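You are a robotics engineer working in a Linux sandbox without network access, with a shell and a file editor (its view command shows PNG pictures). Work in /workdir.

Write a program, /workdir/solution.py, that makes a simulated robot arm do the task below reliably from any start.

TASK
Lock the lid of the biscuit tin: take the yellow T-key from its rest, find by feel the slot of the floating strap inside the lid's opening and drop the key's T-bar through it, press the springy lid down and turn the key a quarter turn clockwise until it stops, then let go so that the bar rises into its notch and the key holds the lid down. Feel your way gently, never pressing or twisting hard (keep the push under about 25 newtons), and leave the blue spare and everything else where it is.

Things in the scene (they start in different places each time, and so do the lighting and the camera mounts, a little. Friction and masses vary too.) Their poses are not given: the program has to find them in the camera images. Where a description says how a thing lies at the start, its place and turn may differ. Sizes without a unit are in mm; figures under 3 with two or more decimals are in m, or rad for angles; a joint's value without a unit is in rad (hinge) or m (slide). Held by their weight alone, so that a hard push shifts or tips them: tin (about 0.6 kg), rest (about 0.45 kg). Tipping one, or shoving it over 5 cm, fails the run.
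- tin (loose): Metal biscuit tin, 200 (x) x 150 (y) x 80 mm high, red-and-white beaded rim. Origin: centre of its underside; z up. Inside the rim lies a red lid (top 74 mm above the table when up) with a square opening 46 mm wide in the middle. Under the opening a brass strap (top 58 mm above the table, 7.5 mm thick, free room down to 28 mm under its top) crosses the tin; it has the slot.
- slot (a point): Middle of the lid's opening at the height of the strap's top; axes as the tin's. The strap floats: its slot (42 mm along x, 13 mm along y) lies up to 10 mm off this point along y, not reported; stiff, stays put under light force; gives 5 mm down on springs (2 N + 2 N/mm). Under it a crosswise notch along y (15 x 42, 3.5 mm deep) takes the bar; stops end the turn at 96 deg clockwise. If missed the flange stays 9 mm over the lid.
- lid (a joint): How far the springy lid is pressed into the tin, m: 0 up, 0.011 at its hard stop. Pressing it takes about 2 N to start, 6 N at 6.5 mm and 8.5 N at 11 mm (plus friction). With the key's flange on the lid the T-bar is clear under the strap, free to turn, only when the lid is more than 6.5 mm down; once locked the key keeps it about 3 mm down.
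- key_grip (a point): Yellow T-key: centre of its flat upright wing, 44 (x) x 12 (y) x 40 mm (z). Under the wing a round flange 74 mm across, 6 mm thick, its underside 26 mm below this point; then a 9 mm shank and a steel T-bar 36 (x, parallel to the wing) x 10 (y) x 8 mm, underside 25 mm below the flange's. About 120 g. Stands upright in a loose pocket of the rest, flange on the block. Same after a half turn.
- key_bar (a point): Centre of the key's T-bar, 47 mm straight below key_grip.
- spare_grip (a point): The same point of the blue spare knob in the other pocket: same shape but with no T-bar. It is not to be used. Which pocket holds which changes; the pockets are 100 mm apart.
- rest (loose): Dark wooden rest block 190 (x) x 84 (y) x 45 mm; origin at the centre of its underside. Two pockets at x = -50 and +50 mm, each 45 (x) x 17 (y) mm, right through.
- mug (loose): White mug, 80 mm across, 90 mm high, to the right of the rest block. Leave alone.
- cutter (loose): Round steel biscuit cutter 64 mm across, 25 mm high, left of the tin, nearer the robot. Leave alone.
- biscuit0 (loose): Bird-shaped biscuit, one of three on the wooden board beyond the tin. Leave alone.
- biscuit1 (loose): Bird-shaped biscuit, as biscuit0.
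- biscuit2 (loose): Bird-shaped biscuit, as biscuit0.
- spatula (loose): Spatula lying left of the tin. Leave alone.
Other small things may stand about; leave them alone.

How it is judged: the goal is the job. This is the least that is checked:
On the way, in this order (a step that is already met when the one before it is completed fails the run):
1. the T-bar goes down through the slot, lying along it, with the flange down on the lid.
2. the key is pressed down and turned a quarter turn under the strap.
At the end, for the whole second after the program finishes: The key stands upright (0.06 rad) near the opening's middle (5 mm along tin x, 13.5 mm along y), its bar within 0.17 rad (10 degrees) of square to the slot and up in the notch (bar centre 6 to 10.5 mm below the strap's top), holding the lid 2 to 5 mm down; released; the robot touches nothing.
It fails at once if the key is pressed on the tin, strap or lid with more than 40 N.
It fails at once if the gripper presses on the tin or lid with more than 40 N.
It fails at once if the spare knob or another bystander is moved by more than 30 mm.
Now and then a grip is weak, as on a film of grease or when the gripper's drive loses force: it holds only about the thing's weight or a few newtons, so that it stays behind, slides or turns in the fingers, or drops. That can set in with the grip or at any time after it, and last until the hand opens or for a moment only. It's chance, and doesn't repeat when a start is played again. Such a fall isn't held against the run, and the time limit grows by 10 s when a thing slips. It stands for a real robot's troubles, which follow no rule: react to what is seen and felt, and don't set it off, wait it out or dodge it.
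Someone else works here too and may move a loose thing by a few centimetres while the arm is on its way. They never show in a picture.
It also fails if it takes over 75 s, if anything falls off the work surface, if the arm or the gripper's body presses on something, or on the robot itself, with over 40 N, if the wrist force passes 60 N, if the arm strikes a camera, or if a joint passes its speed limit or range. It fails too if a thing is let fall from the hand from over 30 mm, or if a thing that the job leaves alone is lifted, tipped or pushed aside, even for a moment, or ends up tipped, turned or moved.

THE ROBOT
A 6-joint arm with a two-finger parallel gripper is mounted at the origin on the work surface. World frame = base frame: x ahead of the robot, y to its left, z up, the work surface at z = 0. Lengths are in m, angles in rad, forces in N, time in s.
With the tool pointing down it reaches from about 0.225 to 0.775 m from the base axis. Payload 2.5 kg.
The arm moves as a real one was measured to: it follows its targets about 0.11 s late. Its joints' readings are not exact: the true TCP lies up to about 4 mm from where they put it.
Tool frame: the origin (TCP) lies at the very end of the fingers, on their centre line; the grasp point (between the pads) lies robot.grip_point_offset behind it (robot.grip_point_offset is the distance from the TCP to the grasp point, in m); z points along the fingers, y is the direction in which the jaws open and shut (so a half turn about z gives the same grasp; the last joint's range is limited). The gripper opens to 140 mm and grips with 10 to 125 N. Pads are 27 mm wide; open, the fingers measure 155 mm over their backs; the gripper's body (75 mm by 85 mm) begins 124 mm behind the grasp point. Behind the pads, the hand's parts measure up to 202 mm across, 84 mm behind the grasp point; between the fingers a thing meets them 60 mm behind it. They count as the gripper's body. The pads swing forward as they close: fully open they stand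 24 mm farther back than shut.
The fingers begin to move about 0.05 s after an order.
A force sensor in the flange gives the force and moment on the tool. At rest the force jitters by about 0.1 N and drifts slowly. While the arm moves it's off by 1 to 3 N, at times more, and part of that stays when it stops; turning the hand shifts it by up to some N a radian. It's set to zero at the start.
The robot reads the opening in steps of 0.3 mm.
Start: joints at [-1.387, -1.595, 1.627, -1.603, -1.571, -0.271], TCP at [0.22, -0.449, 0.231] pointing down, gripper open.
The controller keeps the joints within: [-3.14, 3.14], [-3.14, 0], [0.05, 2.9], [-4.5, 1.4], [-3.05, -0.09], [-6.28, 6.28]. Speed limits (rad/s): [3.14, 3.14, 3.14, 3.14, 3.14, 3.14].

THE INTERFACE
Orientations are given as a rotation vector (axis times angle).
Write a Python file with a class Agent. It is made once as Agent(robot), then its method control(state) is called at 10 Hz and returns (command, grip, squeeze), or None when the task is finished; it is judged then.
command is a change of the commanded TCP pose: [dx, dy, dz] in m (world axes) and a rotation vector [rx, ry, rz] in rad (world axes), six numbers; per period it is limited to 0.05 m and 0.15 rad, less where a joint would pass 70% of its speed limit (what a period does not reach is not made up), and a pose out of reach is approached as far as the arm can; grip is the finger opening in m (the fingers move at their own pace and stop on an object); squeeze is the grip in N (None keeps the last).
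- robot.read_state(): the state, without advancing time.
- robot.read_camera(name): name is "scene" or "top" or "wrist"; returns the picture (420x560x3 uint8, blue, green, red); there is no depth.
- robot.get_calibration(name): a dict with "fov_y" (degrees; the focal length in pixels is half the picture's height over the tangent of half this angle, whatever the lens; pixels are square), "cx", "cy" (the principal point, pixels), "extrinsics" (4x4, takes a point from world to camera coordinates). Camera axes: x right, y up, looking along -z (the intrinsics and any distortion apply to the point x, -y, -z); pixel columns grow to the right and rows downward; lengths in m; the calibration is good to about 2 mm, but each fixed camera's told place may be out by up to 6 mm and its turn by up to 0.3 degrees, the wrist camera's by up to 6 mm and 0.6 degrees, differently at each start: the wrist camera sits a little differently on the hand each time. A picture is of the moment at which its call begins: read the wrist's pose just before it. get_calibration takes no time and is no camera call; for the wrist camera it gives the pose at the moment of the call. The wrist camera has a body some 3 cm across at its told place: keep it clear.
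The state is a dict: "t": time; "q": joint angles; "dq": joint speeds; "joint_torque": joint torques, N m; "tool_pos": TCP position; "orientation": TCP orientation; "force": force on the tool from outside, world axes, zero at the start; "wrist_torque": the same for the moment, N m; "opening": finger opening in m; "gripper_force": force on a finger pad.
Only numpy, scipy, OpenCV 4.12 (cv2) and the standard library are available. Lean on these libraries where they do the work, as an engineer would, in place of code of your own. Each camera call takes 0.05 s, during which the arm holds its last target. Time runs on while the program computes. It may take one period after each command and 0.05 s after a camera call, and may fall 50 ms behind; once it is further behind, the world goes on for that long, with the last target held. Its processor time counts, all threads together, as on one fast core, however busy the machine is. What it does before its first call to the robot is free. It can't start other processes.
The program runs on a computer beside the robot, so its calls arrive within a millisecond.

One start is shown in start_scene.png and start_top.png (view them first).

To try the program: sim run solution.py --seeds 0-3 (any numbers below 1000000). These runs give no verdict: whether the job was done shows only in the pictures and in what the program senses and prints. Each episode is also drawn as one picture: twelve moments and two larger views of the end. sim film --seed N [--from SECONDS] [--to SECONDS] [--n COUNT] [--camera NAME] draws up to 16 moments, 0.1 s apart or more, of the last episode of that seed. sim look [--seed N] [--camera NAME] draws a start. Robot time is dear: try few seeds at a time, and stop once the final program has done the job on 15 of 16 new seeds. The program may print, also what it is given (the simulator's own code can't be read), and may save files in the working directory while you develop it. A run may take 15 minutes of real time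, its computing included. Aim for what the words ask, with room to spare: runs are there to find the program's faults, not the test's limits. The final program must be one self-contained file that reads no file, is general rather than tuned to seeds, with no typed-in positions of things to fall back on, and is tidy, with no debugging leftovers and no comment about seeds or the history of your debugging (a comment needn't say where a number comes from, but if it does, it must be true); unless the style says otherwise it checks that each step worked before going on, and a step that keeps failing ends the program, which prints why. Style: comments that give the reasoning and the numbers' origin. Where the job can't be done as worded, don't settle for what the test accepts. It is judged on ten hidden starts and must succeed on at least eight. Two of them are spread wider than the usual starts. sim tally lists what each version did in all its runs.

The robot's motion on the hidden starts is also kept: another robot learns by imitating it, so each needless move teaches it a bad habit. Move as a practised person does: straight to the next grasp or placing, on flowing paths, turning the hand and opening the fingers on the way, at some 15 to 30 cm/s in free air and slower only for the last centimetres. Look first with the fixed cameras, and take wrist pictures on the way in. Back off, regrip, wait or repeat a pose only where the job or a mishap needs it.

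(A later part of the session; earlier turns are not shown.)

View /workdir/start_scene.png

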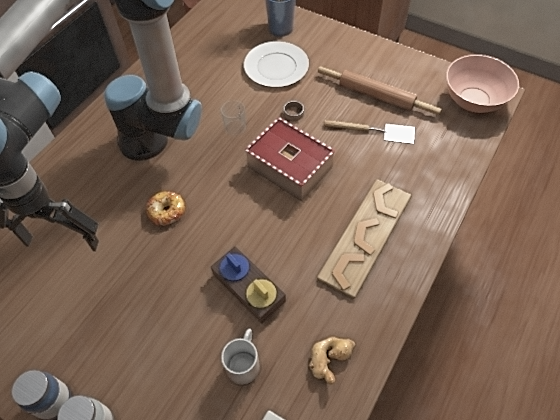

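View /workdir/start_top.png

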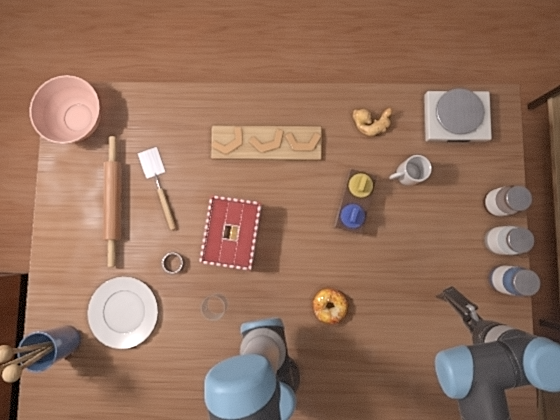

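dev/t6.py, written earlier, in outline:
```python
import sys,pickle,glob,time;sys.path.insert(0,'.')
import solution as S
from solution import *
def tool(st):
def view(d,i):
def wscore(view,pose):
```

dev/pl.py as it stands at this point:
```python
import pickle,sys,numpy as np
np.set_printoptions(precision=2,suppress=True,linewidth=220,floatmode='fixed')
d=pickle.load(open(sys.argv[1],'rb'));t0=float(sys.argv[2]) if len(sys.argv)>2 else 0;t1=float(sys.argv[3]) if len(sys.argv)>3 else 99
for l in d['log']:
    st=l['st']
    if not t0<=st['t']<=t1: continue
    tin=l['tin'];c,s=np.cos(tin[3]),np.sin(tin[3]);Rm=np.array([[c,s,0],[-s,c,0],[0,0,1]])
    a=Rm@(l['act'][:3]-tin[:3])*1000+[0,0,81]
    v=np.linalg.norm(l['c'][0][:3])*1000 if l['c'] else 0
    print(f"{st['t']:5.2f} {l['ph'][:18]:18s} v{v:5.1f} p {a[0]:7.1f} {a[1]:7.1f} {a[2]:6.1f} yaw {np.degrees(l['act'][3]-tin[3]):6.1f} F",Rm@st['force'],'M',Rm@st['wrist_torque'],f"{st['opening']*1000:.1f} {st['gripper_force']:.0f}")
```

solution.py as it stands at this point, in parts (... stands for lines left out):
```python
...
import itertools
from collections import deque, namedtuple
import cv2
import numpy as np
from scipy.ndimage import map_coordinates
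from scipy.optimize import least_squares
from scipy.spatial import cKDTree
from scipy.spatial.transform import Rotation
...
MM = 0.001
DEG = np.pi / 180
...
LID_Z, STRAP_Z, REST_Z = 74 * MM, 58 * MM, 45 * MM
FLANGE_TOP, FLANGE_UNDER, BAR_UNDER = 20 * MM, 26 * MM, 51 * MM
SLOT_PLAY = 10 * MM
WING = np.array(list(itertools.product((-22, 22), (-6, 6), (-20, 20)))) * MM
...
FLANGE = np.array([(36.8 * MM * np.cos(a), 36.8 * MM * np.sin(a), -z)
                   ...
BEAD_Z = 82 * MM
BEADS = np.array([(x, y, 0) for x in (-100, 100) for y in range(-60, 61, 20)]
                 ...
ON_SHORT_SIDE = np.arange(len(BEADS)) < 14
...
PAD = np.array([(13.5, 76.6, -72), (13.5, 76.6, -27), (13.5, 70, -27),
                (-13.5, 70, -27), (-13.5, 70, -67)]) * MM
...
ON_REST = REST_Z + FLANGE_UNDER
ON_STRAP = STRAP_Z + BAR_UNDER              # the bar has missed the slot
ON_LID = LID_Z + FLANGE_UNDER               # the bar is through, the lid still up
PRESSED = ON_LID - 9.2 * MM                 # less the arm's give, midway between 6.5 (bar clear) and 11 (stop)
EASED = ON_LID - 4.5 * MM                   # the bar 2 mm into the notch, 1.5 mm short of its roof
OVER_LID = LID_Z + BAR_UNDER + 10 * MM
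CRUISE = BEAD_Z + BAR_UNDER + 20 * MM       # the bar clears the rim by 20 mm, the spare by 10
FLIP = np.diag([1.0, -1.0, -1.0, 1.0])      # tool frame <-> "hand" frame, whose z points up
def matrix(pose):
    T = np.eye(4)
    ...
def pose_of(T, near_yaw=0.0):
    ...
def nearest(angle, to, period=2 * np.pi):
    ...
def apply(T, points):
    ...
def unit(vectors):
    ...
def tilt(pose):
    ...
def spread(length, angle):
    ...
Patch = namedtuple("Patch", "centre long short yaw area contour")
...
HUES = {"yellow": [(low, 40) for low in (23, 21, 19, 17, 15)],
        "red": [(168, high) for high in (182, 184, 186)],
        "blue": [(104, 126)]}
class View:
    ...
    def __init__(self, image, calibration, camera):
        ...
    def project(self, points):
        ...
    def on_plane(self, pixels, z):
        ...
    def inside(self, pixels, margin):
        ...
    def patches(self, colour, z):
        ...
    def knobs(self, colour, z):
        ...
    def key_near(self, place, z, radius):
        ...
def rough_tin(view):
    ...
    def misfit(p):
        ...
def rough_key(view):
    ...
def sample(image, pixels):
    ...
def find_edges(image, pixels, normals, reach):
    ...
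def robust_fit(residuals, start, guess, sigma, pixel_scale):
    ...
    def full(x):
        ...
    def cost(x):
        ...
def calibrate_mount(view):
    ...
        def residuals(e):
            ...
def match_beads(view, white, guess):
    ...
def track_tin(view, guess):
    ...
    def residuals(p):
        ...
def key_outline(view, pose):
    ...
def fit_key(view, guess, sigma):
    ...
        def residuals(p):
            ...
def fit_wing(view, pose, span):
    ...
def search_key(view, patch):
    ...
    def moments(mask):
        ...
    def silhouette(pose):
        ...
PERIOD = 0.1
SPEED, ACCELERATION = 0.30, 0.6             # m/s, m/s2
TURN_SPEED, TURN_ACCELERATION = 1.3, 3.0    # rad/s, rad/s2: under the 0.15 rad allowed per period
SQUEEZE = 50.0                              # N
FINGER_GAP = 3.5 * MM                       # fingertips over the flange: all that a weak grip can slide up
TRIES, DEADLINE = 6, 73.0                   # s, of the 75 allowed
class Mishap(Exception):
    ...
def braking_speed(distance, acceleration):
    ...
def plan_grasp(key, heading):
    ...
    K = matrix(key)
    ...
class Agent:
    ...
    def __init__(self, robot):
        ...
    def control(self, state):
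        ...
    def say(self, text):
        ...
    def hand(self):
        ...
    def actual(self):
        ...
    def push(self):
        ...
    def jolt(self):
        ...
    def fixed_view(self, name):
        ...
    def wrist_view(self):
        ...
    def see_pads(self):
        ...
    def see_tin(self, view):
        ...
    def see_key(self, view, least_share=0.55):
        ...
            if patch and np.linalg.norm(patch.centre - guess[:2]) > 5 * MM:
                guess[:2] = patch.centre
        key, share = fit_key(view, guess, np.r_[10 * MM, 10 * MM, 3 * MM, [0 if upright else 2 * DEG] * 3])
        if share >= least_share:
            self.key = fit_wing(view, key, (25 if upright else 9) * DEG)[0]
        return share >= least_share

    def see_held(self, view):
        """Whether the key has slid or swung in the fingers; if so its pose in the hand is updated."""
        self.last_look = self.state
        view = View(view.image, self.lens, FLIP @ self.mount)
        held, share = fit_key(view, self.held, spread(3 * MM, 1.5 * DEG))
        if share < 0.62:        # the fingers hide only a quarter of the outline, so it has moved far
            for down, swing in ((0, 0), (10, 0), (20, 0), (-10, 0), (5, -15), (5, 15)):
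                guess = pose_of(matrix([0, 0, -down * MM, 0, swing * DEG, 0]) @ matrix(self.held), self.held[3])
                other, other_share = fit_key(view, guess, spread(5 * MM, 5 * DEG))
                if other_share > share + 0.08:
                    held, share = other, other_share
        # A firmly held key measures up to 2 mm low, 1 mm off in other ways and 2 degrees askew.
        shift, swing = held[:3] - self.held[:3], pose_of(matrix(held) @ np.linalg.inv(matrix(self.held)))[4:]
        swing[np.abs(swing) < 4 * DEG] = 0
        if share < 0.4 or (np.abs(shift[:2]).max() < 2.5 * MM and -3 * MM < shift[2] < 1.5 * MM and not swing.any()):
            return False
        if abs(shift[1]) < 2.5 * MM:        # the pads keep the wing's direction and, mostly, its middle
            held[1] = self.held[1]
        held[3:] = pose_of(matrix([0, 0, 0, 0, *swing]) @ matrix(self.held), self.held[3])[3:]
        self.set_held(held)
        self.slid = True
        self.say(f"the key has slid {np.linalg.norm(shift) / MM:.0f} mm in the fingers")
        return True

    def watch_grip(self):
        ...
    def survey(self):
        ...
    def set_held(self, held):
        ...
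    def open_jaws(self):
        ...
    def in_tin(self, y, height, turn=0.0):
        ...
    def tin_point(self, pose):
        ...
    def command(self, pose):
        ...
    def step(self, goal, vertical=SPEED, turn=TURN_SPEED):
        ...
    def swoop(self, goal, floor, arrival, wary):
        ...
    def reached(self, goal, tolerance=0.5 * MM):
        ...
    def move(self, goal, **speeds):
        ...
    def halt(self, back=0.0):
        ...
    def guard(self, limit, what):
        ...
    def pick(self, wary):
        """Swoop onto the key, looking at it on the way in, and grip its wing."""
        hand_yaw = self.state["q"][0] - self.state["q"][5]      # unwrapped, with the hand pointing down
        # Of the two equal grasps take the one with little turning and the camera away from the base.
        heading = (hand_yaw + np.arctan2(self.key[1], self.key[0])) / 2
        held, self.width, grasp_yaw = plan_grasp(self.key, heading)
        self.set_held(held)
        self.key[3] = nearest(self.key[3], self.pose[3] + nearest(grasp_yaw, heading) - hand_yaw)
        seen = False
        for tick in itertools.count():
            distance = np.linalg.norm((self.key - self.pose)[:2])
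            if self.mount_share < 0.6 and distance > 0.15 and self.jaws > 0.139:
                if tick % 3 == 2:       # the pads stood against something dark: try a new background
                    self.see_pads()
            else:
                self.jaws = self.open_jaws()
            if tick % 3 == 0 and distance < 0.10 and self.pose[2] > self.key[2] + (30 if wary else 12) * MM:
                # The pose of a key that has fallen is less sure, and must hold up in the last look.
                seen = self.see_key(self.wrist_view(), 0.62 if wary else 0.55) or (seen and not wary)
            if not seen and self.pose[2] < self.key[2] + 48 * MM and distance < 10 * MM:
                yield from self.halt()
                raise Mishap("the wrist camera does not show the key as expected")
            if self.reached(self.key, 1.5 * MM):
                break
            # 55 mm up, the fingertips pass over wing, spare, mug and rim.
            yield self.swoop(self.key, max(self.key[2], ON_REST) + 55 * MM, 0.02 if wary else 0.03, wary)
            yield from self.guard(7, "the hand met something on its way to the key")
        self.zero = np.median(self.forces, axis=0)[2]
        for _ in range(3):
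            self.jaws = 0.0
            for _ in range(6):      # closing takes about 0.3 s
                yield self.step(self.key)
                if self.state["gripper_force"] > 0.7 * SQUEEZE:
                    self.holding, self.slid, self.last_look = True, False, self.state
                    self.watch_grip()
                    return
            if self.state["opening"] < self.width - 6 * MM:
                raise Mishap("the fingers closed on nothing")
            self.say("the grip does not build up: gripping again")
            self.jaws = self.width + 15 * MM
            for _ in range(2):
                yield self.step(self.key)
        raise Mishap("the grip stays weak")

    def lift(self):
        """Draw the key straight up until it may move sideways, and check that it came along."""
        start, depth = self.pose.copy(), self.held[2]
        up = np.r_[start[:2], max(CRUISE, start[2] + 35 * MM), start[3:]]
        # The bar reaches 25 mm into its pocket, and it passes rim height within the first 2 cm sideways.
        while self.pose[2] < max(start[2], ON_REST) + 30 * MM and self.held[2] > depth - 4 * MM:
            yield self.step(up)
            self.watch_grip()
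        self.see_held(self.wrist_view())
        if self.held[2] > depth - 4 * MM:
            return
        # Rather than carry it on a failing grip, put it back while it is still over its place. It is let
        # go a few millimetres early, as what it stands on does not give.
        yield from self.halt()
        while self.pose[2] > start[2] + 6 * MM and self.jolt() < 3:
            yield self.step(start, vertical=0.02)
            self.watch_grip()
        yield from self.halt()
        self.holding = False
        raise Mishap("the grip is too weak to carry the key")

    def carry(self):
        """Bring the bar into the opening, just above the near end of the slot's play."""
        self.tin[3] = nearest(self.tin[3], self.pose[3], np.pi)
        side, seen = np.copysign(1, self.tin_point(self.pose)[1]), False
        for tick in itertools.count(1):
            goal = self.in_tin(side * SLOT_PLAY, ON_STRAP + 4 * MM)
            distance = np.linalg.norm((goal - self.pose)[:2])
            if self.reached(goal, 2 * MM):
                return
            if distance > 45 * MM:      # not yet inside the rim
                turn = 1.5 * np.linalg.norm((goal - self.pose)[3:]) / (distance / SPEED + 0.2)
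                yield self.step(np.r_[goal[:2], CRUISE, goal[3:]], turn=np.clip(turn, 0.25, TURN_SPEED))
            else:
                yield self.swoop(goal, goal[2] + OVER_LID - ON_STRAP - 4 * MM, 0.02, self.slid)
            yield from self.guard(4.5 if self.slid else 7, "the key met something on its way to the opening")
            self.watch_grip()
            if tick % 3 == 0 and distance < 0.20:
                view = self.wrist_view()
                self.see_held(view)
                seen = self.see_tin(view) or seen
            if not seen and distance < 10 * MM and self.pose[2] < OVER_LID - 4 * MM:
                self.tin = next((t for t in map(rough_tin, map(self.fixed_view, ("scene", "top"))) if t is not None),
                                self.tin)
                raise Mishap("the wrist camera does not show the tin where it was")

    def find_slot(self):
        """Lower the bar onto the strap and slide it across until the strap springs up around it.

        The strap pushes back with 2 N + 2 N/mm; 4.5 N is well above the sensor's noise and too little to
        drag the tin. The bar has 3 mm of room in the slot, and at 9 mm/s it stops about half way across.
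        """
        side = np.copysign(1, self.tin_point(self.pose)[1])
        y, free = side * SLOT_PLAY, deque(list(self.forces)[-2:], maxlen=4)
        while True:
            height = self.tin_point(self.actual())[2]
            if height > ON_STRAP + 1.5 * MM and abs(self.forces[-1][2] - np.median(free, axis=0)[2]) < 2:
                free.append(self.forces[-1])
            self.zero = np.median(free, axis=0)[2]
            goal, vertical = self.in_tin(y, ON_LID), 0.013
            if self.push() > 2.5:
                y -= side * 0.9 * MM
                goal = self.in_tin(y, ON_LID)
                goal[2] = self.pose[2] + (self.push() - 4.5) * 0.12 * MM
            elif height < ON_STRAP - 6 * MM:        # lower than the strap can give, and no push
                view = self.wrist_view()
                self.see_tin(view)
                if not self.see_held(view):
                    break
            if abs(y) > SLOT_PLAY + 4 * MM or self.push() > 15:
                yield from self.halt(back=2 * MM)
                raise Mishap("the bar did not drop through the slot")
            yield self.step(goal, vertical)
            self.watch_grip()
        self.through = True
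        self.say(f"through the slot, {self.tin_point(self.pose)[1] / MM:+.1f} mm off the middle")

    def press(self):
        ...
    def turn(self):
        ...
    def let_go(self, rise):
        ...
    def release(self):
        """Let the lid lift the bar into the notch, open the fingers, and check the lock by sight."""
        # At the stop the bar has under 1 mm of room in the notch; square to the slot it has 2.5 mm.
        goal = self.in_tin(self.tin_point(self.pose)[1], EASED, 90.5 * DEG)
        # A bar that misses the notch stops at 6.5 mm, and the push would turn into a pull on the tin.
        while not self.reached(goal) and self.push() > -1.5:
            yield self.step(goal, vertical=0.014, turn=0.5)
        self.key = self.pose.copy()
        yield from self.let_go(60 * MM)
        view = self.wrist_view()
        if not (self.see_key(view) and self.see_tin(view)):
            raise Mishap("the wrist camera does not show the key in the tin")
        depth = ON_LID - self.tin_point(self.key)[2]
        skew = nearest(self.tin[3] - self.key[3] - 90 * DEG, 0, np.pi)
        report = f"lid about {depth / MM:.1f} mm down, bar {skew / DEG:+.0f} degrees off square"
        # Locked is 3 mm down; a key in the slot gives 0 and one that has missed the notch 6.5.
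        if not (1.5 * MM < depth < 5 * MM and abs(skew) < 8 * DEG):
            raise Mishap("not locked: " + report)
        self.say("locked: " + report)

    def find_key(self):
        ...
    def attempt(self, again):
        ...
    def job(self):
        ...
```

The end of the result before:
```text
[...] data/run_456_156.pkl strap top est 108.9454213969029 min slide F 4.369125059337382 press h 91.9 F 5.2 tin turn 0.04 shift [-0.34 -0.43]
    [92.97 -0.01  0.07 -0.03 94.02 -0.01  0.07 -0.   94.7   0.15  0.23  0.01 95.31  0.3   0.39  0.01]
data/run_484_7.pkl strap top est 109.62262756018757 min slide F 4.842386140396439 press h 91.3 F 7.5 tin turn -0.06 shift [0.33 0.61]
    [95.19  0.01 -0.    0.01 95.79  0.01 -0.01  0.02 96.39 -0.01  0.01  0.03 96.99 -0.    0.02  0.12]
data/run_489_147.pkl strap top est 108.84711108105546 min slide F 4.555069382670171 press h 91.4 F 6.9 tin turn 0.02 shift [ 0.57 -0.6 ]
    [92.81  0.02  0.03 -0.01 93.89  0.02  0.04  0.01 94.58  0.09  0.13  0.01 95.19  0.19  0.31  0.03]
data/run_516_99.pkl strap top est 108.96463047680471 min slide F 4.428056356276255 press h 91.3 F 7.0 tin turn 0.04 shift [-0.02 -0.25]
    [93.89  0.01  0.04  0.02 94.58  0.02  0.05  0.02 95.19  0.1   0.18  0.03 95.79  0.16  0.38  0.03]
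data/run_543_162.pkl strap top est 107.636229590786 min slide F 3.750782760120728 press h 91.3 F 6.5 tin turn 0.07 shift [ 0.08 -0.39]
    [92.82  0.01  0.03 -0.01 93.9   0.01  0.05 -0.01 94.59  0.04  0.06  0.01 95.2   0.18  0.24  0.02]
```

```bash
cd /workdir; cat > dev/t12.py <<'E'
import sys;sys.path.insert(0,'dev')
from t6 import *
for f in sorted(glob.glob('data/run_*')):
    d=pickle.load(open(f,'rb'));L=d['log'];Z=[];TZ=[];KZ=[]
    sl=np.array([((l['act'][2]-l['tin'][2])*1000+82,l['st']['force'][2]-l['zero']) for l in L if l['ph'].endswith('find_slot') and l['st']['force'][2]-l['zero']>2.5]).reshape(-1,2)
    for i,p in enumerate(d['pics']):
        if p['n']=='wrist' and p['st']['opening']<.0125:
            v=View(p['im'],p['cal'],FLIP@d['mount']);k,q=fit_key(v,p['held'],spread(3*MM,1.5*DEG));Z.append(k[2]/MM)
            t=track_tin(view(d,i),L[-1]['tin'])
            if t is not None: TZ.append(t[2]/MM)
    g=[l for l in L if 'pick' in l['ph']][-1]
    print(f,'strap',np.median(sl[:,0]+(sl[:,1]-2)/2).round(1),len(sl),'held z',np.array(Z[-7:]),'tin z',np.array(TZ[-5:]),'key z at grasp',round(g['pose'][2]/MM,1))
E
python3 dev/t12.py; python3 dev/pl.py data/run_543_162.pkl 5.4 8 | cut -c1-130
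```

```text
data/run_427_13.pkl strap 109.3 5 held z [16.  16.1 16.7 16.6 16.7 16.8 16.9] tin z [78.9 79.7 79.8 79.7 79.6] key z at grasp 67.4
data/run_435_100.pkl strap 108.8 13 held z [15.6 16.  16.3 16.3 16.2 16.3 16.3] tin z [80.4 80.5 80.4 80.4 80.6] key z at grasp 68.5
data/run_456_156.pkl strap 108.9 9 held z [16.2 16.  -5.  16.2 16.2] tin z [80.3 79.8 79.7] key z at grasp 97.5
data/run_484_7.pkl strap 109.6 5 held z [15.4 16.  16.2 16.3 16.1 15.9 15.5] tin z [78.5 78.7 78.7 78.6 78.3] key z at grasp 68.2
data/run_489_147.pkl strap 108.8 2 held z [17.  16.5 16.7 16.6 16.7 16.8 16.3] tin z [78.6 79.1 79.3 79.2 79.5] key z at grasp 67.8
data/run_516_99.pkl strap 109.0 15 held z [16.2 16.1 16.3 16.3 16.2 16.4 15.6] tin z [79.4 79.4 79.2 79.2 79.4] key z at grasp 68.0
data/run_543_162.pkl strap 107.6 5 held z [16.9 17.1 17.2 17.3 17.2 17.2 17.5] tin z [79.1 79.4 79.6 79.5 79.5] key z at grasp 67.2
 5.40 attempt/find_slot  v  1.3 p    -0.2    -9.7  116.7 yaw    0.0 F [-1.35 -0.63 -1.86] M [-0.03  0.02 -0.01] 10.5 49
 5.55 attempt/find_slot  v  1.3 p    -0.2    -9.8  112.9 yaw    0.0 F [-0.82  0.03 -2.09] M [-0.00  0.01  0.00] 10.5 49
 5.65 attempt/find_slot  v  1.3 p    -0.1   -10.0  111.6 yaw    0.0 F [-0.62 -1.33 -1.80] M [-0.02  0.02 -0.01] 10.5 49
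 5.75 attempt/find_slot  v  1.3 p    -0.1   -10.0  110.3 yaw    0.0 F [-0.64 -1.63 -1.38] M [-0.02  0.01 -0.01] 10.5 49
 5.85 attempt/find_slot  v  1.3 p    -0.1   -10.0  109.0 yaw   -0.0 F [-0.73 -0.82 -0.98] M [-0.01  0.00 -0.00] 10.5 49
 5.95 attempt/find_slot  v  1.3 p    -0.1   -10.0  107.7 yaw   -0.0 F [-0.26 -1.29 -1.52] M [-0.02  0.02  0.01] 10.5 49
 6.05 attempt/find_slot  v  0.9 p    -0.0   -10.0  106.5 yaw   -0.0 F [-0.95 -1.03  0.93] M [-0.10  0.23  0.00] 10.5 50
 6.15 attempt/find_slot  v  0.9 p     0.0    -9.8  105.6 yaw    0.0 F [-0.62 -2.07  1.92] M [-0.28  0.26 -0.00] 10.5 50
 6.25 attempt/find_slot  v  0.9 p     0.2    -9.1  105.3 yaw   -0.0 F [-0.34 -2.33  2.81] M [-0.33  0.08 -0.01] 10.5 50
 6.35 attempt/find_slot  v  0.9 p     0.2    -8.3  105.2 yaw   -0.0 F [-0.93 -2.69  3.14] M [-0.38  0.03 -0.01] 10.5 50
 6.45 attempt/find_slot  v  0.9 p     0.2    -7.4  105.2 yaw   -0.0 F [-0.53 -2.58  2.92] M [-0.40  0.02 -0.01] 10.5 50
 6.55 attempt/find_slot  v  1.3 p    -0.1    -6.4  105.0 yaw   -0.0 F [-0.31 -1.11 -1.93] M [-0.02  0.03 -0.00] 10.5 49
 6.65 attempt/find_slot  v  1.3 p    -0.1    -5.7  104.7 yaw    0.0 F [-0.06 -1.24 -1.49] M [ 0.00 -0.00 -0.00] 10.5 49
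 6.75 attempt/find_slot  v  1.3 p    -0.1    -5.5  103.6 yaw    0.0 F [-0.06 -1.29 -2.11] M [-0.01  0.00  0.01] 10.5 49
 6.85 attempt/find_slot  v  1.3 p    -0.1    -5.5  102.3 yaw    0.0 F [ 0.02 -0.94 -2.07] M [-0.01  0.02 -0.00] 10.5 49
 6.95 attempt/press      v  2.5 p    -0.1    -5.6  100.9 yaw   -0.0 F [-0.04 -0.54 -2.50] M [-0.02  0.01 -0.00] 10.5 49
 7.10 attempt/press      v  2.5 p    -0.1    -5.6   99.2 yaw   -0.0 F [-0.57 -1.61 -1.95] M [-0.02  0.00  0.00] 10.5 49
 7.20 attempt/press      v  2.5 p    -0.0    -5.6   97.1 yaw   -0.0 F [-0.83 -1.70  1.20] M [-0.09  0.27 -0.03] 10.5 50
 7.30 attempt/press      v  2.4 p    -0.0    -5.5   94.8 yaw   -0.0 F [-1.14 -1.41  2.76] M [-0.13  0.43 -0.04] 10.5 50
 7.40 attempt/press      v  0.0 p     0.0    -5.5   92.4 yaw   -0.0 F [-1.92 -1.65  4.30] M [-0.18  0.56 -0.04] 10.5 50
 7.50 attempt/turn       v  0.0 p     0.1    -5.4   90.6 yaw   -0.0 F [-1.85 -0.86  4.59] M [-0.16  0.58 -0.03] 10.5 50
 7.65 attempt/turn       v  0.0 p     0.2    -5.4   90.2 yaw   -0.5 F [-0.69 -2.70  4.97] M [-0.42  0.18  0.02] 10.5 50
 7.75 attempt/turn       v  0.0 p     0.4    -5.5   90.3 yaw   -2.6 F [ 0.12 -1.79  5.07] M [-0.57 -0.06  0.04] 10.5 50
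 7.85 attempt/turn       v  0.0 p     0.4    -5.6   90.3 yaw   -6.8 F [ 0.52 -2.57  4.35] M [-0.58 -0.11  0.06] 10.5 50
 7.95 attempt/turn       v  0.0 p     0.5    -5.6   90.3 yaw  -12.7 F [ 0.27 -3.01  4.17] M [-0.60 -0.13  0.06] 10.5 50
```

```bash
cd /workdir; python3 - <<'E'
s=open('solution.py').read()
def rep(a,b):
    global s
    assert s.count(a)==1,a
    s=s.replace(a,b)
rep('''    def see_held(self, view):
        """Whether the key has slid or swung in the fingers; if so its pose in the hand is updated."""''',
'''    def see_held(self, view, refine=False):
        """Whether the key has slid or swung in the fingers; if so its pose in the hand is updated.

        With `refine` its height there is taken over anyway: against the red lid that is good to 0.5 mm.
        """''')
rep('''-3 * MM < shift[2] < 1.5 * MM and not swing.any()):
''','''-3 * MM < shift[2] < 2 * MM and not swing.any()):
            if refine and share >= 0.62:
                self.set_held(self.held + (0, 0, shift[2], 0, 0, 0))
''')
rep('''                if not self.see_held(view):
                    break''','''                if not self.see_held(view, refine=True):
                    break''')
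rep('''        while self.pose[2] > start[2] + 6 * MM and self.jolt() < 3:
            yield self.step(start, vertical=0.02)
            self.watch_grip()
''','''        for tick in itertools.count():
            if self.pose[2] < start[2] + 6 * MM or (tick > 2 and self.jolt() > 4):      # halting jolts it too
                break
            yield self.step(start, vertical=0.02)
            self.watch_grip()
''')
rep('''        if not (self.see_key(view) and self.see_tin(view)):''','''        self.see_tin(view)
        if not self.see_key(view):''')
rep('1.5 * MM < depth < 5 * MM','1.5 * MM < depth < 5.2 * MM')
open('solution.py','w').write(s)
E
sed -n '355,900p' solution.py; awk 'length>120' solution.py
```

```text
        m = cv2.moments(mask, binaryImage=True)
        return np.array([m["m10"], m["m01"]]) / max(m["m00"], 1), m["m00"]

    def silhouette(pose):
        mask = np.zeros_like(seen)
        for part in (FLANGE, WING):
            pixels = view.project(apply(matrix(pose), part)) - corner
            cv2.fillConvexPoly(mask, cv2.convexHull((pixels * 16).astype(np.int32)), 1, shift=4)
        return mask

    corner = patch.contour[:, 0].mean(axis=0).astype(np.int32) - 120
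    seen = cv2.fillPoly(np.zeros((240, 240), np.uint8), [patch.contour - corner], 1)
    centre, area = moments(seen)
    # On a flat surface the key rests on the flange's rim and on the bar's side (38 degrees), the bar's
    # end (53) or the wing (128); caught in the pocket or the opening, or on an edge, it leans less.
    leans = [(0, 0), (0, 14), (0, 26), (0, 38), (0, 52), (53, 0), (0, 128)]
    options = []
    for (pitch, roll), yaw in itertools.product(leans, range(0, 360, 15)):
        pose = np.r_[patch.centre, ON_REST, np.array([yaw, pitch, roll]) * DEG]
        for _ in range(2):          # match the patch's centroid by the place and its size by the distance
            drawn, size = moments(silhouette(pose))
            pose[:2] += np.diff(view.on_plane(corner + np.array([drawn, centre]), pose[2]), axis=0)[0]
            pose[:3] += (pose[:3] - view.camera[:3, 3]) * (np.sqrt(size / area) - 1)
        options.append((cv2.countNonZero(silhouette(pose) ^ seen), pose))
    # The flange looks alike leaning towards the camera or away, so refine several distinct leans and
    # let the wing's edges decide.
    axes, fits = [], []
    for _, pose in sorted(options, key=lambda option: option[0]):
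        axis = matrix(pose)[:3, 2]
        if len(axes) < 7 and all(axis @ other < np.cos(20 * DEG) for other in axes):
            axes.append(axis)
            pose = fit_wing(view, fit_key(view, pose, spread(10 * MM, 10 * DEG))[0], 90 * DEG)[0]
            pose, share = fit_key(view, pose, spread(5 * MM, 4 * DEG))
            fits.append((*fit_wing(view, pose, 12 * DEG), share))
    clearest = max(edges for _, edges, share in fits) + 1
    # It falls bar first and seldom tumbles right over, so lying on the wing must fit clearly better.
    pose, _, share = max(fits, key=lambda fit: fit[2] + 0.4 * fit[1] / clearest - 0.25 * (tilt(fit[0]) > 90 * DEG))
    return pose, share


# --------------------------------------------------------------------------------------- motion

PERIOD = 0.1
SPEED, ACCELERATION = 0.30, 0.6             # m/s, m/s2
TURN_SPEED, TURN_ACCELERATION = 1.3, 3.0    # rad/s, rad/s2: under the 0.15 rad allowed per period
SQUEEZE = 50.0                              # N
FINGER_GAP = 3.5 * MM                       # fingertips over the flange: all that a weak grip can slide up
TRIES, DEADLINE = 6, 73.0                   # s, of the 75 allowed


class Mishap(Exception):
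    """A step did not work; the text says what was seen or felt."""


def braking_speed(distance, acceleration):
    """The speed from which steps of one period can still stop within `distance`."""
    half = acceleration * PERIOD / 2
    return min(np.sqrt(2 * acceleration * distance + half ** 2) - half, distance / PERIOD)


def plan_grasp(key, heading):
    """The key's pose in the hand, the width gripped and the hand's yaw, for a hand kept near upright.

    The wing is taken by its flat sides, or by its ends if the key has fallen over sideways.
    """
    K = matrix(key)
    by_ends = abs(K[2, 1]) > max(abs(K[2, 0]), np.sin(18 * DEG))
    jaw = K[:3, 0 if by_ends else 1]
    up = unit(np.array([0, 0, 1]) - jaw * jaw[2])
    ahead, lean = np.cross(jaw, up), np.arccos(min(1.0, up @ K[:3, 2]))
    # The camera sits ahead of the fingers. Put it where the key leans, so that it looks at the
    # flange's top; with an upright key put it towards `heading`.
    towards = K[:3, 2] if lean > 10 * DEG else np.array([np.cos(heading), np.sin(heading), 0])
    ahead *= np.sign(ahead @ towards)
    hand = np.eye(4)
    hand[:3, :3] = np.c_[ahead, np.cross(up, ahead), up]
    # A leaning flange comes nearer to one corner of the 27 mm wide pads.
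    hand[:3, 3] = apply(K, np.array([0, 0, FINGER_GAP + 13.5 * MM * np.sin(lean) - FLANGE_TOP]))
    return pose_of(np.linalg.inv(hand) @ K), (44 if by_ends else 12) * MM, np.arctan2(ahead[1], ahead[0])


class Agent:
    """Each step of the job is a generator that yields one command per period."""

    def __init__(self, robot):
        self.robot = robot
        self.state = robot.read_state()
        self.forces = deque([self.state["force"]], maxlen=6)
        self.lens = robot.get_calibration("wrist")
        self.told_mount = np.linalg.inv(self.lens["extrinsics"] @ self.hand() @ FLIP)
        self.mount, self.mount_share = self.told_mount, 0.0
        self.held = np.zeros(6)             # the key's pose in the hand, planned or measured
        self.pose = pose_of(self.hand())    # the commanded pose of the key's frame
        self.velocity = np.zeros(6)
        self.jaws = self.state["opening"]
        self.width = 0.0                    # of the wing, the way it is gripped
        self.last_look = self.state         # when the key in the fingers was last checked by sight
        self.key = self.tin = None          # as last seen
        self.holding = self.slid = False    # the key is in the fingers; it has slid since it was gripped
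        self.through = False                # its bar is through the slot
        self.zero = 0.0                     # the vertical force with the key hanging free
        self.steps = self.job()

    def control(self, state):
        self.state = state
        self.forces.append(state["force"])
        if state["t"] > DEADLINE:
            self.say("stopping: out of time")
            return None
        return next(self.steps, None)

    def say(self, text):
        print(f"{self.state['t']:5.1f} s  {text}")

    # ---------------------------------------------------------------------------------- feeling

    def hand(self):
        T = np.eye(4)
        T[:3, :3] = Rotation.from_rotvec(self.state["orientation"]).as_matrix()
        T[:3, 3] = self.state["tool_pos"]
        return T @ FLIP

    def actual(self):
        """Where the key's frame is now; the arm runs about a period behind its command."""
        return pose_of(self.hand() @ matrix(self.held), self.pose[3])

    def push(self):
        return self.state["force"][2] - self.zero

    def jolt(self):
        """The force's jump from the last few readings. In free motion it stays under about 4 N."""
        return np.linalg.norm(self.forces[-1] - np.median(self.forces, axis=0))

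    # ---------------------------------------------------------------------------------- looking

    def fixed_view(self, name):
        calibration = self.robot.get_calibration(name)
        return View(self.robot.read_camera(name), calibration, np.linalg.inv(calibration["extrinsics"]))

    def wrist_view(self):
        self.state = self.robot.read_state()
        return View(self.robot.read_camera("wrist"), self.lens, self.hand() @ FLIP @ self.mount)

    def see_pads(self):
        mount, share = calibrate_mount(View(self.robot.read_camera("wrist"), self.lens, self.told_mount))
        if share > max(self.mount_share, 0.35):
            self.mount, self.mount_share = mount, share

    def see_tin(self, view):
        tin = track_tin(view, self.tin)
        if tin is not None:
            self.tin = tin
        return tin is not None

    def see_key(self, view, least_share=0.55):
        """Update the pose of the key where it lies; someone may have moved it since the last look."""
        guess, upright = self.key.copy(), tilt(self.key) == 0
        if upright:
            patch = view.key_near(guess[:2], guess[2] - 18 * MM, 90 * MM)
            if patch and np.linalg.norm(patch.centre - guess[:2]) > 5 * MM:
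                guess[:2] = patch.centre
        key, share = fit_key(view, guess, np.r_[10 * MM, 10 * MM, 3 * MM, [0 if upright else 2 * DEG] * 3])
        if share >= least_share:
            self.key = fit_wing(view, key, (25 if upright else 9) * DEG)[0]
        return share >= least_share

    def see_held(self, view, refine=False):
        """Whether the key has slid or swung in the fingers; if so its pose in the hand is updated.

        With `refine` its height there is taken over anyway: against the red lid that is good to 0.5 mm.
        """
        self.last_look = self.state
        view = View(view.image, self.lens, FLIP @ self.mount)
        held, share = fit_key(view, self.held, spread(3 * MM, 1.5 * DEG))
        if share < 0.62:        # the fingers hide only a quarter of the outline, so it has moved far
            for down, swing in ((0, 0), (10, 0), (20, 0), (-10, 0), (5, -15), (5, 15)):
                guess = pose_of(matrix([0, 0, -down * MM, 0, swing * DEG, 0]) @ matrix(self.held), self.held[3])
                other, other_share = fit_key(view, guess, spread(5 * MM, 5 * DEG))
                if other_share > share + 0.08:
                    held, share = other, other_share
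        # A firmly held key measures up to 2 mm low, 1 mm off in other ways and 2 degrees askew.
        shift, swing = held[:3] - self.held[:3], pose_of(matrix(held) @ np.linalg.inv(matrix(self.held)))[4:]
        swing[np.abs(swing) < 4 * DEG] = 0
        if share < 0.4 or (np.abs(shift[:2]).max() < 2.5 * MM and -3 * MM < shift[2] < 2 * MM and not swing.any()):
            if refine and share >= 0.62:
                self.set_held(self.held + (0, 0, shift[2], 0, 0, 0))
            return False
        if abs(shift[1]) < 2.5 * MM:        # the pads keep the wing's direction and, mostly, its middle
            held[1] = self.held[1]
        held[3:] = pose_of(matrix([0, 0, 0, 0, *swing]) @ matrix(self.held), self.held[3])[3:]
        self.set_held(held)
        self.slid = True
        self.say(f"the key has slid {np.linalg.norm(shift) / MM:.0f} mm in the fingers")
        return True

    def watch_grip(self):
        """Check the grip by feel, and by sight as soon as it feels different or once it has slipped."""
        if abs(self.state["opening"] - self.width + 2 * MM) > 4.5 * MM:     # the pads give 1 to 3 mm
            self.holding = False
            raise Mishap("the fingers have lost their hold on the key")
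        # A key that slides towards the fingertips lets them close a little further.
        change = {name: abs(self.state[name] - self.last_look[name]) for name in ("opening", "gripper_force", "t")}
        unsure = (self.slid or self.state["gripper_force"] < 15) and not self.through
        if change["opening"] > 0.5 * MM or change["gripper_force"] > 12 or (unsure and change["t"] > 0.2):
            self.see_held(self.wrist_view())

    def survey(self):
        self.see_pads()
        for name in ("top", "scene"):
            if self.tin is None or self.key is None:
                view = self.fixed_view(name)
                self.tin = rough_tin(view) if self.tin is None else self.tin
                self.key = rough_key(view) if self.key is None else self.key
        if self.tin is None or self.key is None:
            raise Mishap(f"the fixed cameras do not show the {'tin' if self.tin is None else 'key'}")

    # ----------------------------------------------------------------------------------- moving

    def set_held(self, held):
        """Change the key's pose in the hand, leaving the hand's own command as it is."""
        self.pose = pose_of(matrix(self.pose) @ np.linalg.inv(matrix(self.held)) @ matrix(held), self.pose[3])
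        self.held = held

    def open_jaws(self):
        """Room on both sides of the wing, yet about as narrow as the flange, so that neighbours are safe."""
        return max(50 * MM, self.width + 24 * MM)

    def in_tin(self, y, height, turn=0.0):
        """Upright key pose over the tin's middle, `y` along the strap's play, turned clockwise by `turn`."""
        return np.r_[apply(matrix(self.tin), np.array([0, y, height - BEAD_Z])), self.tin[3] - turn, 0, 0]

    def tin_point(self, pose):
        """The pose's x and y in the tin's frame, and its height over the table."""
        return apply(np.linalg.inv(matrix(self.tin)), pose[:3]) + (0, 0, BEAD_Z)

    def command(self, pose):
        """The order that takes the commanded pose to `pose` in one period."""
        before, after = (matrix(p) @ np.linalg.inv(matrix(self.held)) for p in (self.pose, pose))
        self.pose = pose
        turned = Rotation.from_matrix(after[:3, :3] @ before[:3, :3].T).as_rotvec()
        return np.r_[after[:3, 3] - before[:3, 3], turned], self.jaws, SQUEEZE

    def step(self, goal, vertical=SPEED, turn=TURN_SPEED):
        """One period towards the goal, with limited acceleration, so the goal may change on the way."""
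        for axes, limit, acceleration in ((slice(0, 2), SPEED, ACCELERATION), (slice(2, 3), vertical, ACCELERATION),
                                          (slice(3, 6), turn, TURN_ACCELERATION)):
            error = (goal - self.pose)[axes]
            distance = np.linalg.norm(error) + 1e-12
            change = error / distance * min(limit, braking_speed(distance, acceleration)) - self.velocity[axes]
            # The 1.2 leaves some braking in reserve for a goal that comes nearer.
            self.velocity[axes] += change * min(1, 1.2 * acceleration * PERIOD / (np.linalg.norm(change) + 1e-12))
        return self.command(self.pose + self.velocity * PERIOD)

    def swoop(self, goal, floor, arrival, wary):
        """One period of an arc down onto the goal that stays above `floor` until it is lined up."""
        distance, angle = np.linalg.norm((goal - self.pose)[:2]), np.linalg.norm((goal - self.pose)[3:])
        time_left = max(distance / SPEED + min(np.sqrt(distance / 2 / ACCELERATION), SPEED / 2 / ACCELERATION),
                        angle / TURN_SPEED) + PERIOD
        vertical = min(0.2, arrival + (0.7 if wary else 3) * abs(self.pose[2] - goal[2]))   # slow at the end
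        if distance > 4 * MM or angle > 3 * DEG:
            if self.pose[2] < floor - 5 * MM and distance > 10 * MM:
                goal = np.r_[self.pose[:2], floor, self.pose[3:]]
            else:
                vertical = min(vertical, max(self.pose[2] - floor, 0) / time_left)
        return self.step(goal, vertical, turn=np.clip(1.5 * angle / time_left, 0.25, TURN_SPEED))

    def reached(self, goal, tolerance=0.5 * MM):
        error = goal - self.pose
        return np.linalg.norm(error[:3]) < tolerance and np.linalg.norm(error[3:]) < 0.5 * DEG

    def move(self, goal, **speeds):
        while not self.reached(goal):
            yield self.step(goal, **speeds)

    def halt(self, back=0.0):
        """Stop where the arm is, or `back` above it, which takes back what it has not yet done."""
        self.velocity[:] = 0
        pose = self.actual() + (0, 0, back, 0, 0, 0)
        pose[3:] = self.pose[3:] + np.clip(pose[3:] - self.pose[3:], -0.08, 0.08)       # within a period's limit
        yield self.command(pose)

    def guard(self, limit, what):
        if self.jolt() > limit:
            yield from self.halt(back=4 * MM)
            raise Mishap(what)

    # ---------------------------------------------------------------------------------- the job

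    def pick(self, wary):
        """Swoop onto the key, looking at it on the way in, and grip its wing."""
        hand_yaw = self.state["q"][0] - self.state["q"][5]      # unwrapped, with the hand pointing down
        # Of the two equal grasps take the one with little turning and the camera away from the base.
        heading = (hand_yaw + np.arctan2(self.key[1], self.key[0])) / 2
        held, self.width, grasp_yaw = plan_grasp(self.key, heading)
        self.set_held(held)
        self.key[3] = nearest(self.key[3], self.pose[3] + nearest(grasp_yaw, heading) - hand_yaw)
        seen = False
        for tick in itertools.count():
            distance = np.linalg.norm((self.key - self.pose)[:2])
            if self.mount_share < 0.6 and distance > 0.15 and self.jaws > 0.139:
                if tick % 3 == 2:       # the pads stood against something dark: try a new background
                    self.see_pads()
            else:
                self.jaws = self.open_jaws()
            if tick % 3 == 0 and distance < 0.10 and self.pose[2] > self.key[2] + (30 if wary else 12) * MM:
                # The pose of a key that has fallen is less sure, and must hold up in the last look.
                seen = self.see_key(self.wrist_view(), 0.62 if wary else 0.55) or (seen and not wary)
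            if not seen and self.pose[2] < self.key[2] + 48 * MM and distance < 10 * MM:
                yield from self.halt()
                raise Mishap("the wrist camera does not show the key as expected")
            if self.reached(self.key, 1.5 * MM):
                break
            # 55 mm up, the fingertips pass over wing, spare, mug and rim.
            yield self.swoop(self.key, max(self.key[2], ON_REST) + 55 * MM, 0.02 if wary else 0.03, wary)
            yield from self.guard(7, "the hand met something on its way to the key")
        self.zero = np.median(self.forces, axis=0)[2]
        for _ in range(3):
            self.jaws = 0.0
            for _ in range(6):      # closing takes about 0.3 s
                yield self.step(self.key)
                if self.state["gripper_force"] > 0.7 * SQUEEZE:
                    self.holding, self.slid, self.last_look = True, False, self.state
                    self.watch_grip()
                    return
            if self.state["opening"] < self.width - 6 * MM:
                raise Mishap("the fingers closed on nothing")
            self.say("the grip does not build up: gripping again")
            self.jaws = self.width + 15 * MM
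            for _ in range(2):
                yield self.step(self.key)
        raise Mishap("the grip stays weak")

    def lift(self):
        """Draw the key straight up until it may move sideways, and check that it came along."""
        start, depth = self.pose.copy(), self.held[2]
        up = np.r_[start[:2], max(CRUISE, start[2] + 35 * MM), start[3:]]
        # The bar reaches 25 mm into its pocket, and it passes rim height within the first 2 cm sideways.
        while self.pose[2] < max(start[2], ON_REST) + 30 * MM and self.held[2] > depth - 4 * MM:
            yield self.step(up)
            self.watch_grip()
        self.see_held(self.wrist_view())
        if self.held[2] > depth - 4 * MM:
            return
        # Rather than carry it on a failing grip, put it back while it is still over its place. It is let
        # go a few millimetres early, as what it stands on does not give.
        yield from self.halt()
        for tick in itertools.count():
            if self.pose[2] < start[2] + 6 * MM or (tick > 2 and self.jolt() > 4):      # halting jolts it too
                break
            yield self.step(start, vertical=0.02)
            self.watch_grip()
        yield from self.halt()
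        self.holding = False
        raise Mishap("the grip is too weak to carry the key")

    def carry(self):
        """Bring the bar into the opening, just above the near end of the slot's play."""
        self.tin[3] = nearest(self.tin[3], self.pose[3], np.pi)
        side, seen = np.copysign(1, self.tin_point(self.pose)[1]), False
        for tick in itertools.count(1):
            goal = self.in_tin(side * SLOT_PLAY, ON_STRAP + 4 * MM)
            distance = np.linalg.norm((goal - self.pose)[:2])
            if self.reached(goal, 2 * MM):
                return
            if distance > 45 * MM:      # not yet inside the rim
                turn = 1.5 * np.linalg.norm((goal - self.pose)[3:]) / (distance / SPEED + 0.2)
                yield self.step(np.r_[goal[:2], CRUISE, goal[3:]], turn=np.clip(turn, 0.25, TURN_SPEED))
            else:
                yield self.swoop(goal, goal[2] + OVER_LID - ON_STRAP - 4 * MM, 0.02, self.slid)
            yield from self.guard(4.5 if self.slid else 7, "the key met something on its way to the opening")
            self.watch_grip()
            if tick % 3 == 0 and distance < 0.20:
                view = self.wrist_view()
                self.see_held(view)
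                seen = self.see_tin(view) or seen
            if not seen and distance < 10 * MM and self.pose[2] < OVER_LID - 4 * MM:
                self.tin = next((t for t in map(rough_tin, map(self.fixed_view, ("scene", "top"))) if t is not None),
                                self.tin)
                raise Mishap("the wrist camera does not show the tin where it was")

    def find_slot(self):
        """Lower the bar onto the strap and slide it across until the strap springs up around it.

        The strap pushes back with 2 N + 2 N/mm; 4.5 N is well above the sensor's noise and too little to
        drag the tin. The bar has 3 mm of room in the slot, and at 9 mm/s it stops about half way across.
        """
        side = np.copysign(1, self.tin_point(self.pose)[1])
        y, free = side * SLOT_PLAY, deque(list(self.forces)[-2:], maxlen=4)
        while True:
            height = self.tin_point(self.actual())[2]
            if height > ON_STRAP + 1.5 * MM and abs(self.forces[-1][2] - np.median(free, axis=0)[2]) < 2:
                free.append(self.forces[-1])
            self.zero = np.median(free, axis=0)[2]
            goal, vertical = self.in_tin(y, ON_LID), 0.013
            if self.push() > 2.5:
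                y -= side * 0.9 * MM
                goal = self.in_tin(y, ON_LID)
                goal[2] = self.pose[2] + (self.push() - 4.5) * 0.12 * MM
            elif height < ON_STRAP - 6 * MM:        # lower than the strap can give, and no push
                view = self.wrist_view()
                self.see_tin(view)
                if not self.see_held(view, refine=True):
                    break
            if abs(y) > SLOT_PLAY + 4 * MM or self.push() > 15:
                yield from self.halt(back=2 * MM)
                raise Mishap("the bar did not drop through the slot")
            yield self.step(goal, vertical)
            self.watch_grip()
        self.through = True
        self.say(f"through the slot, {self.tin_point(self.pose)[1] / MM:+.1f} mm off the middle")

    def press(self):
        """Press the lid 9 mm down with the flange (about 7.5 N), checking the key's height by sight."""
        # Count the turn from the slot's direction, which a key gripped anew may already have left.
        self.tin[3] = nearest(self.tin[3], self.pose[3] + 60 * DEG, np.pi)
        y, turned = self.tin_point(self.pose)[1], self.tin[3] - self.pose[3]
        for _ in range(3):          # again only if the key has slid up in the fingers
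            goal = self.in_tin(y, PRESSED, turned)
            while not self.reached(goal) and self.push() < 13:
                yield self.step(goal, vertical=0.025)
            yield self.step(goal if self.push() < 13 else self.actual())
            view = self.wrist_view()
            self.see_tin(view)
            self.see_held(view)
            self.watch_grip()
            if self.tin_point(self.pose)[2] < PRESSED + 1.2 * MM and 3 < self.push() < 16:
                return
        self.holding = False
        raise Mishap(f"the lid does not go down as it should (push {self.push():.0f} N)")

    def turn(self):
        """Turn clockwise until the stop is felt.

        The flange rubs with under 0.1 N m and the tin starts to turn with the key at about 0.2 N m, so the
        last degrees before the stop at 96 are crept up on. There a rise of 0.05 N m ends the turn, or a
        sideways 1 N (0.25 N m at the wrist) if one end of the bar meets its stop first.
        """
        start, tin_yaw = self.pose.copy(), self.tin[3]
        goal = np.r_[start[:3], tin_yaw - 103 * DEG, start[4:]]
        moments, jam = deque([self.state["wrist_torque"]], maxlen=5), 0.17
        unloaded = moments[0][2]
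        while True:
            turned = tin_yaw - self.pose[3]
            yield self.step(goal, turn=min(TURN_SPEED, 6 * DEG + braking_speed(max(93 * DEG - turned, 0),
                                                                               TURN_ACCELERATION)))
            self.watch_grip()
            moment = self.state["wrist_torque"]
            rise = moment - np.median(moments, axis=0)
            moments.append(moment)
            at_stop = turned > 94.5 * DEG and (rise[2] > 0.05 or np.linalg.norm(rise[:2]) > 0.25)
            # Turning the hand shifts the reading by up to about 0.06 N m a radian.
            stiff = moment[2] - unloaded > jam + 0.06 * (start[3] - self.pose[3])
            if not (at_stop or stiff or self.reached(goal)):
                continue
            yield from self.halt()
            self.see_tin(self.wrist_view())
            turned, dragged = self.tin[3] - self.pose[3], abs(self.tin[3] - tin_yaw) > 1.5 * DEG
            if at_stop or turned > (88 if dragged else 94.5) * DEG:
                self.say(f"turned {turned / DEG:.0f} degrees")
                return
            jam += 0.1          # if the tin has stayed put, it was only more friction than usual
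            if dragged or jam > 0.5:
                self.holding = False
                raise Mishap(f"the key jams after {turned / DEG:.0f} degrees")

    def let_go(self, rise):
        self.holding, self.jaws = False, self.open_jaws()
        goal = self.pose + np.r_[self.velocity[:2] * np.linalg.norm(self.velocity[:2]) / 2 / ACCELERATION, 0, 0, 0, 0]
        for _ in range(10):
            yield self.step(goal)
            if self.state["opening"] > self.width + 6 * MM:
                break
        goal[2] += rise
        yield from self.move(goal, vertical=0.15)
        yield self.step(goal)

    def release(self):
        """Let the lid lift the bar into the notch, open the fingers, and check the lock by sight."""
        # At the stop the bar has under 1 mm of room in the notch; square to the slot it has 2.5 mm.
        goal = self.in_tin(self.tin_point(self.pose)[1], EASED, 90.5 * DEG)
        # A bar that misses the notch stops at 6.5 mm, and the push would turn into a pull on the tin.
        while not self.reached(goal) and self.push() > -1.5:
            yield self.step(goal, vertical=0.014, turn=0.5)
        self.key = self.pose.copy()
        yield from self.let_go(60 * MM)
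        view = self.wrist_view()
        self.see_tin(view)
        if not self.see_key(view):
            raise Mishap("the wrist camera does not show the key in the tin")
        depth = ON_LID - self.tin_point(self.key)[2]
        skew = nearest(self.tin[3] - self.key[3] - 90 * DEG, 0, np.pi)
        report = f"lid about {depth / MM:.1f} mm down, bar {skew / DEG:+.0f} degrees off square"
        # Locked is 3 mm down; a key in the slot gives 0 and one that has missed the notch 6.5.
        if not (1.5 * MM < depth < 5.2 * MM and abs(skew) < 8 * DEG):
            raise Mishap("not locked: " + report)
        self.say("locked: " + report)

    def find_key(self):
        """With the hand empty, find out where and how the key lies now."""
        if self.through and self.jaws == 0:
            self.key = np.r_[self.actual()[:4], 0, 0]
        if self.jaws == 0 or self.pose[2] < self.key[2] + 40 * MM:
            yield from self.let_go(max(0, self.key[2] + 60 * MM - self.pose[2]))
        for looks in range(3):
            view = self.wrist_view()
            self.see_tin(view)
            if tilt(self.key) == 0 and self.see_key(view, least_share=0.85):     # it still stands where it did
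                key = self.key
                break
            patch = view.key_near(self.pose[:2], ON_REST - 15 * MM, 0.15)
            if patch and looks and view.inside(patch.contour[:, 0], 5).all():
                key, share = search_key(view, patch)
                if share > 0.7:
                    break
            for name in ("scene", "top"):
                patch = patch or self.fixed_view(name).key_near(self.pose[:2], ON_REST - 15 * MM, 0.35)
            # Go over it, with the key a little ahead of the fingers so that they do not hide it.
            self.set_held(np.zeros(6))
            ahead = 35 * MM * np.array([np.cos(self.pose[3]), np.sin(self.pose[3])])
            goal = np.r_[patch.centre - ahead if patch else self.pose[:2], 0.16 + 0.01 * looks, self.pose[3], 0, 0]
            while not self.reached(goal):
                yield self.step(goal if self.pose[2] > 0.11 else np.r_[self.pose[:2], goal[2], self.pose[3:]])
            yield self.step(goal)
        else:
            raise Mishap("the key is not to be seen")
        if tilt(key) < 7 * DEG:
            key[4:] = 0
        elif tilt(key) > 75 * DEG:
            raise Mishap("the key lies on its wing, where the fingers cannot reach it")
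        x, y, height = self.tin_point(key)
        self.key = key
        self.through = tilt(key) == 0 and max(abs(x), abs(y)) < 20 * MM and abs(height - ON_LID + 3 * MM) < 7 * MM
        self.say(f"the key is {'in the slot' if self.through else 'found'}, leaning {tilt(key) / DEG:.0f} degrees")

    def attempt(self, again):
        if again and not self.holding:
            yield from self.find_key()
        if not self.holding:
            yield from self.pick(wary=again and not self.through and tilt(self.key) > 0)
        if not self.through:
            yield from self.lift()
            yield from self.carry()
            yield from self.find_slot()
        if tilt(self.held) > 8 * DEG or self.held[2] < FLANGE_TOP - FINGER_GAP - 8 * MM:
            # A key held askew or by its tip now stands in the slot, where it can be gripped well for the turn.
            yield from self.move(self.in_tin(self.tin_point(self.pose)[1], ON_LID - 1 * MM), vertical=0.025)
```

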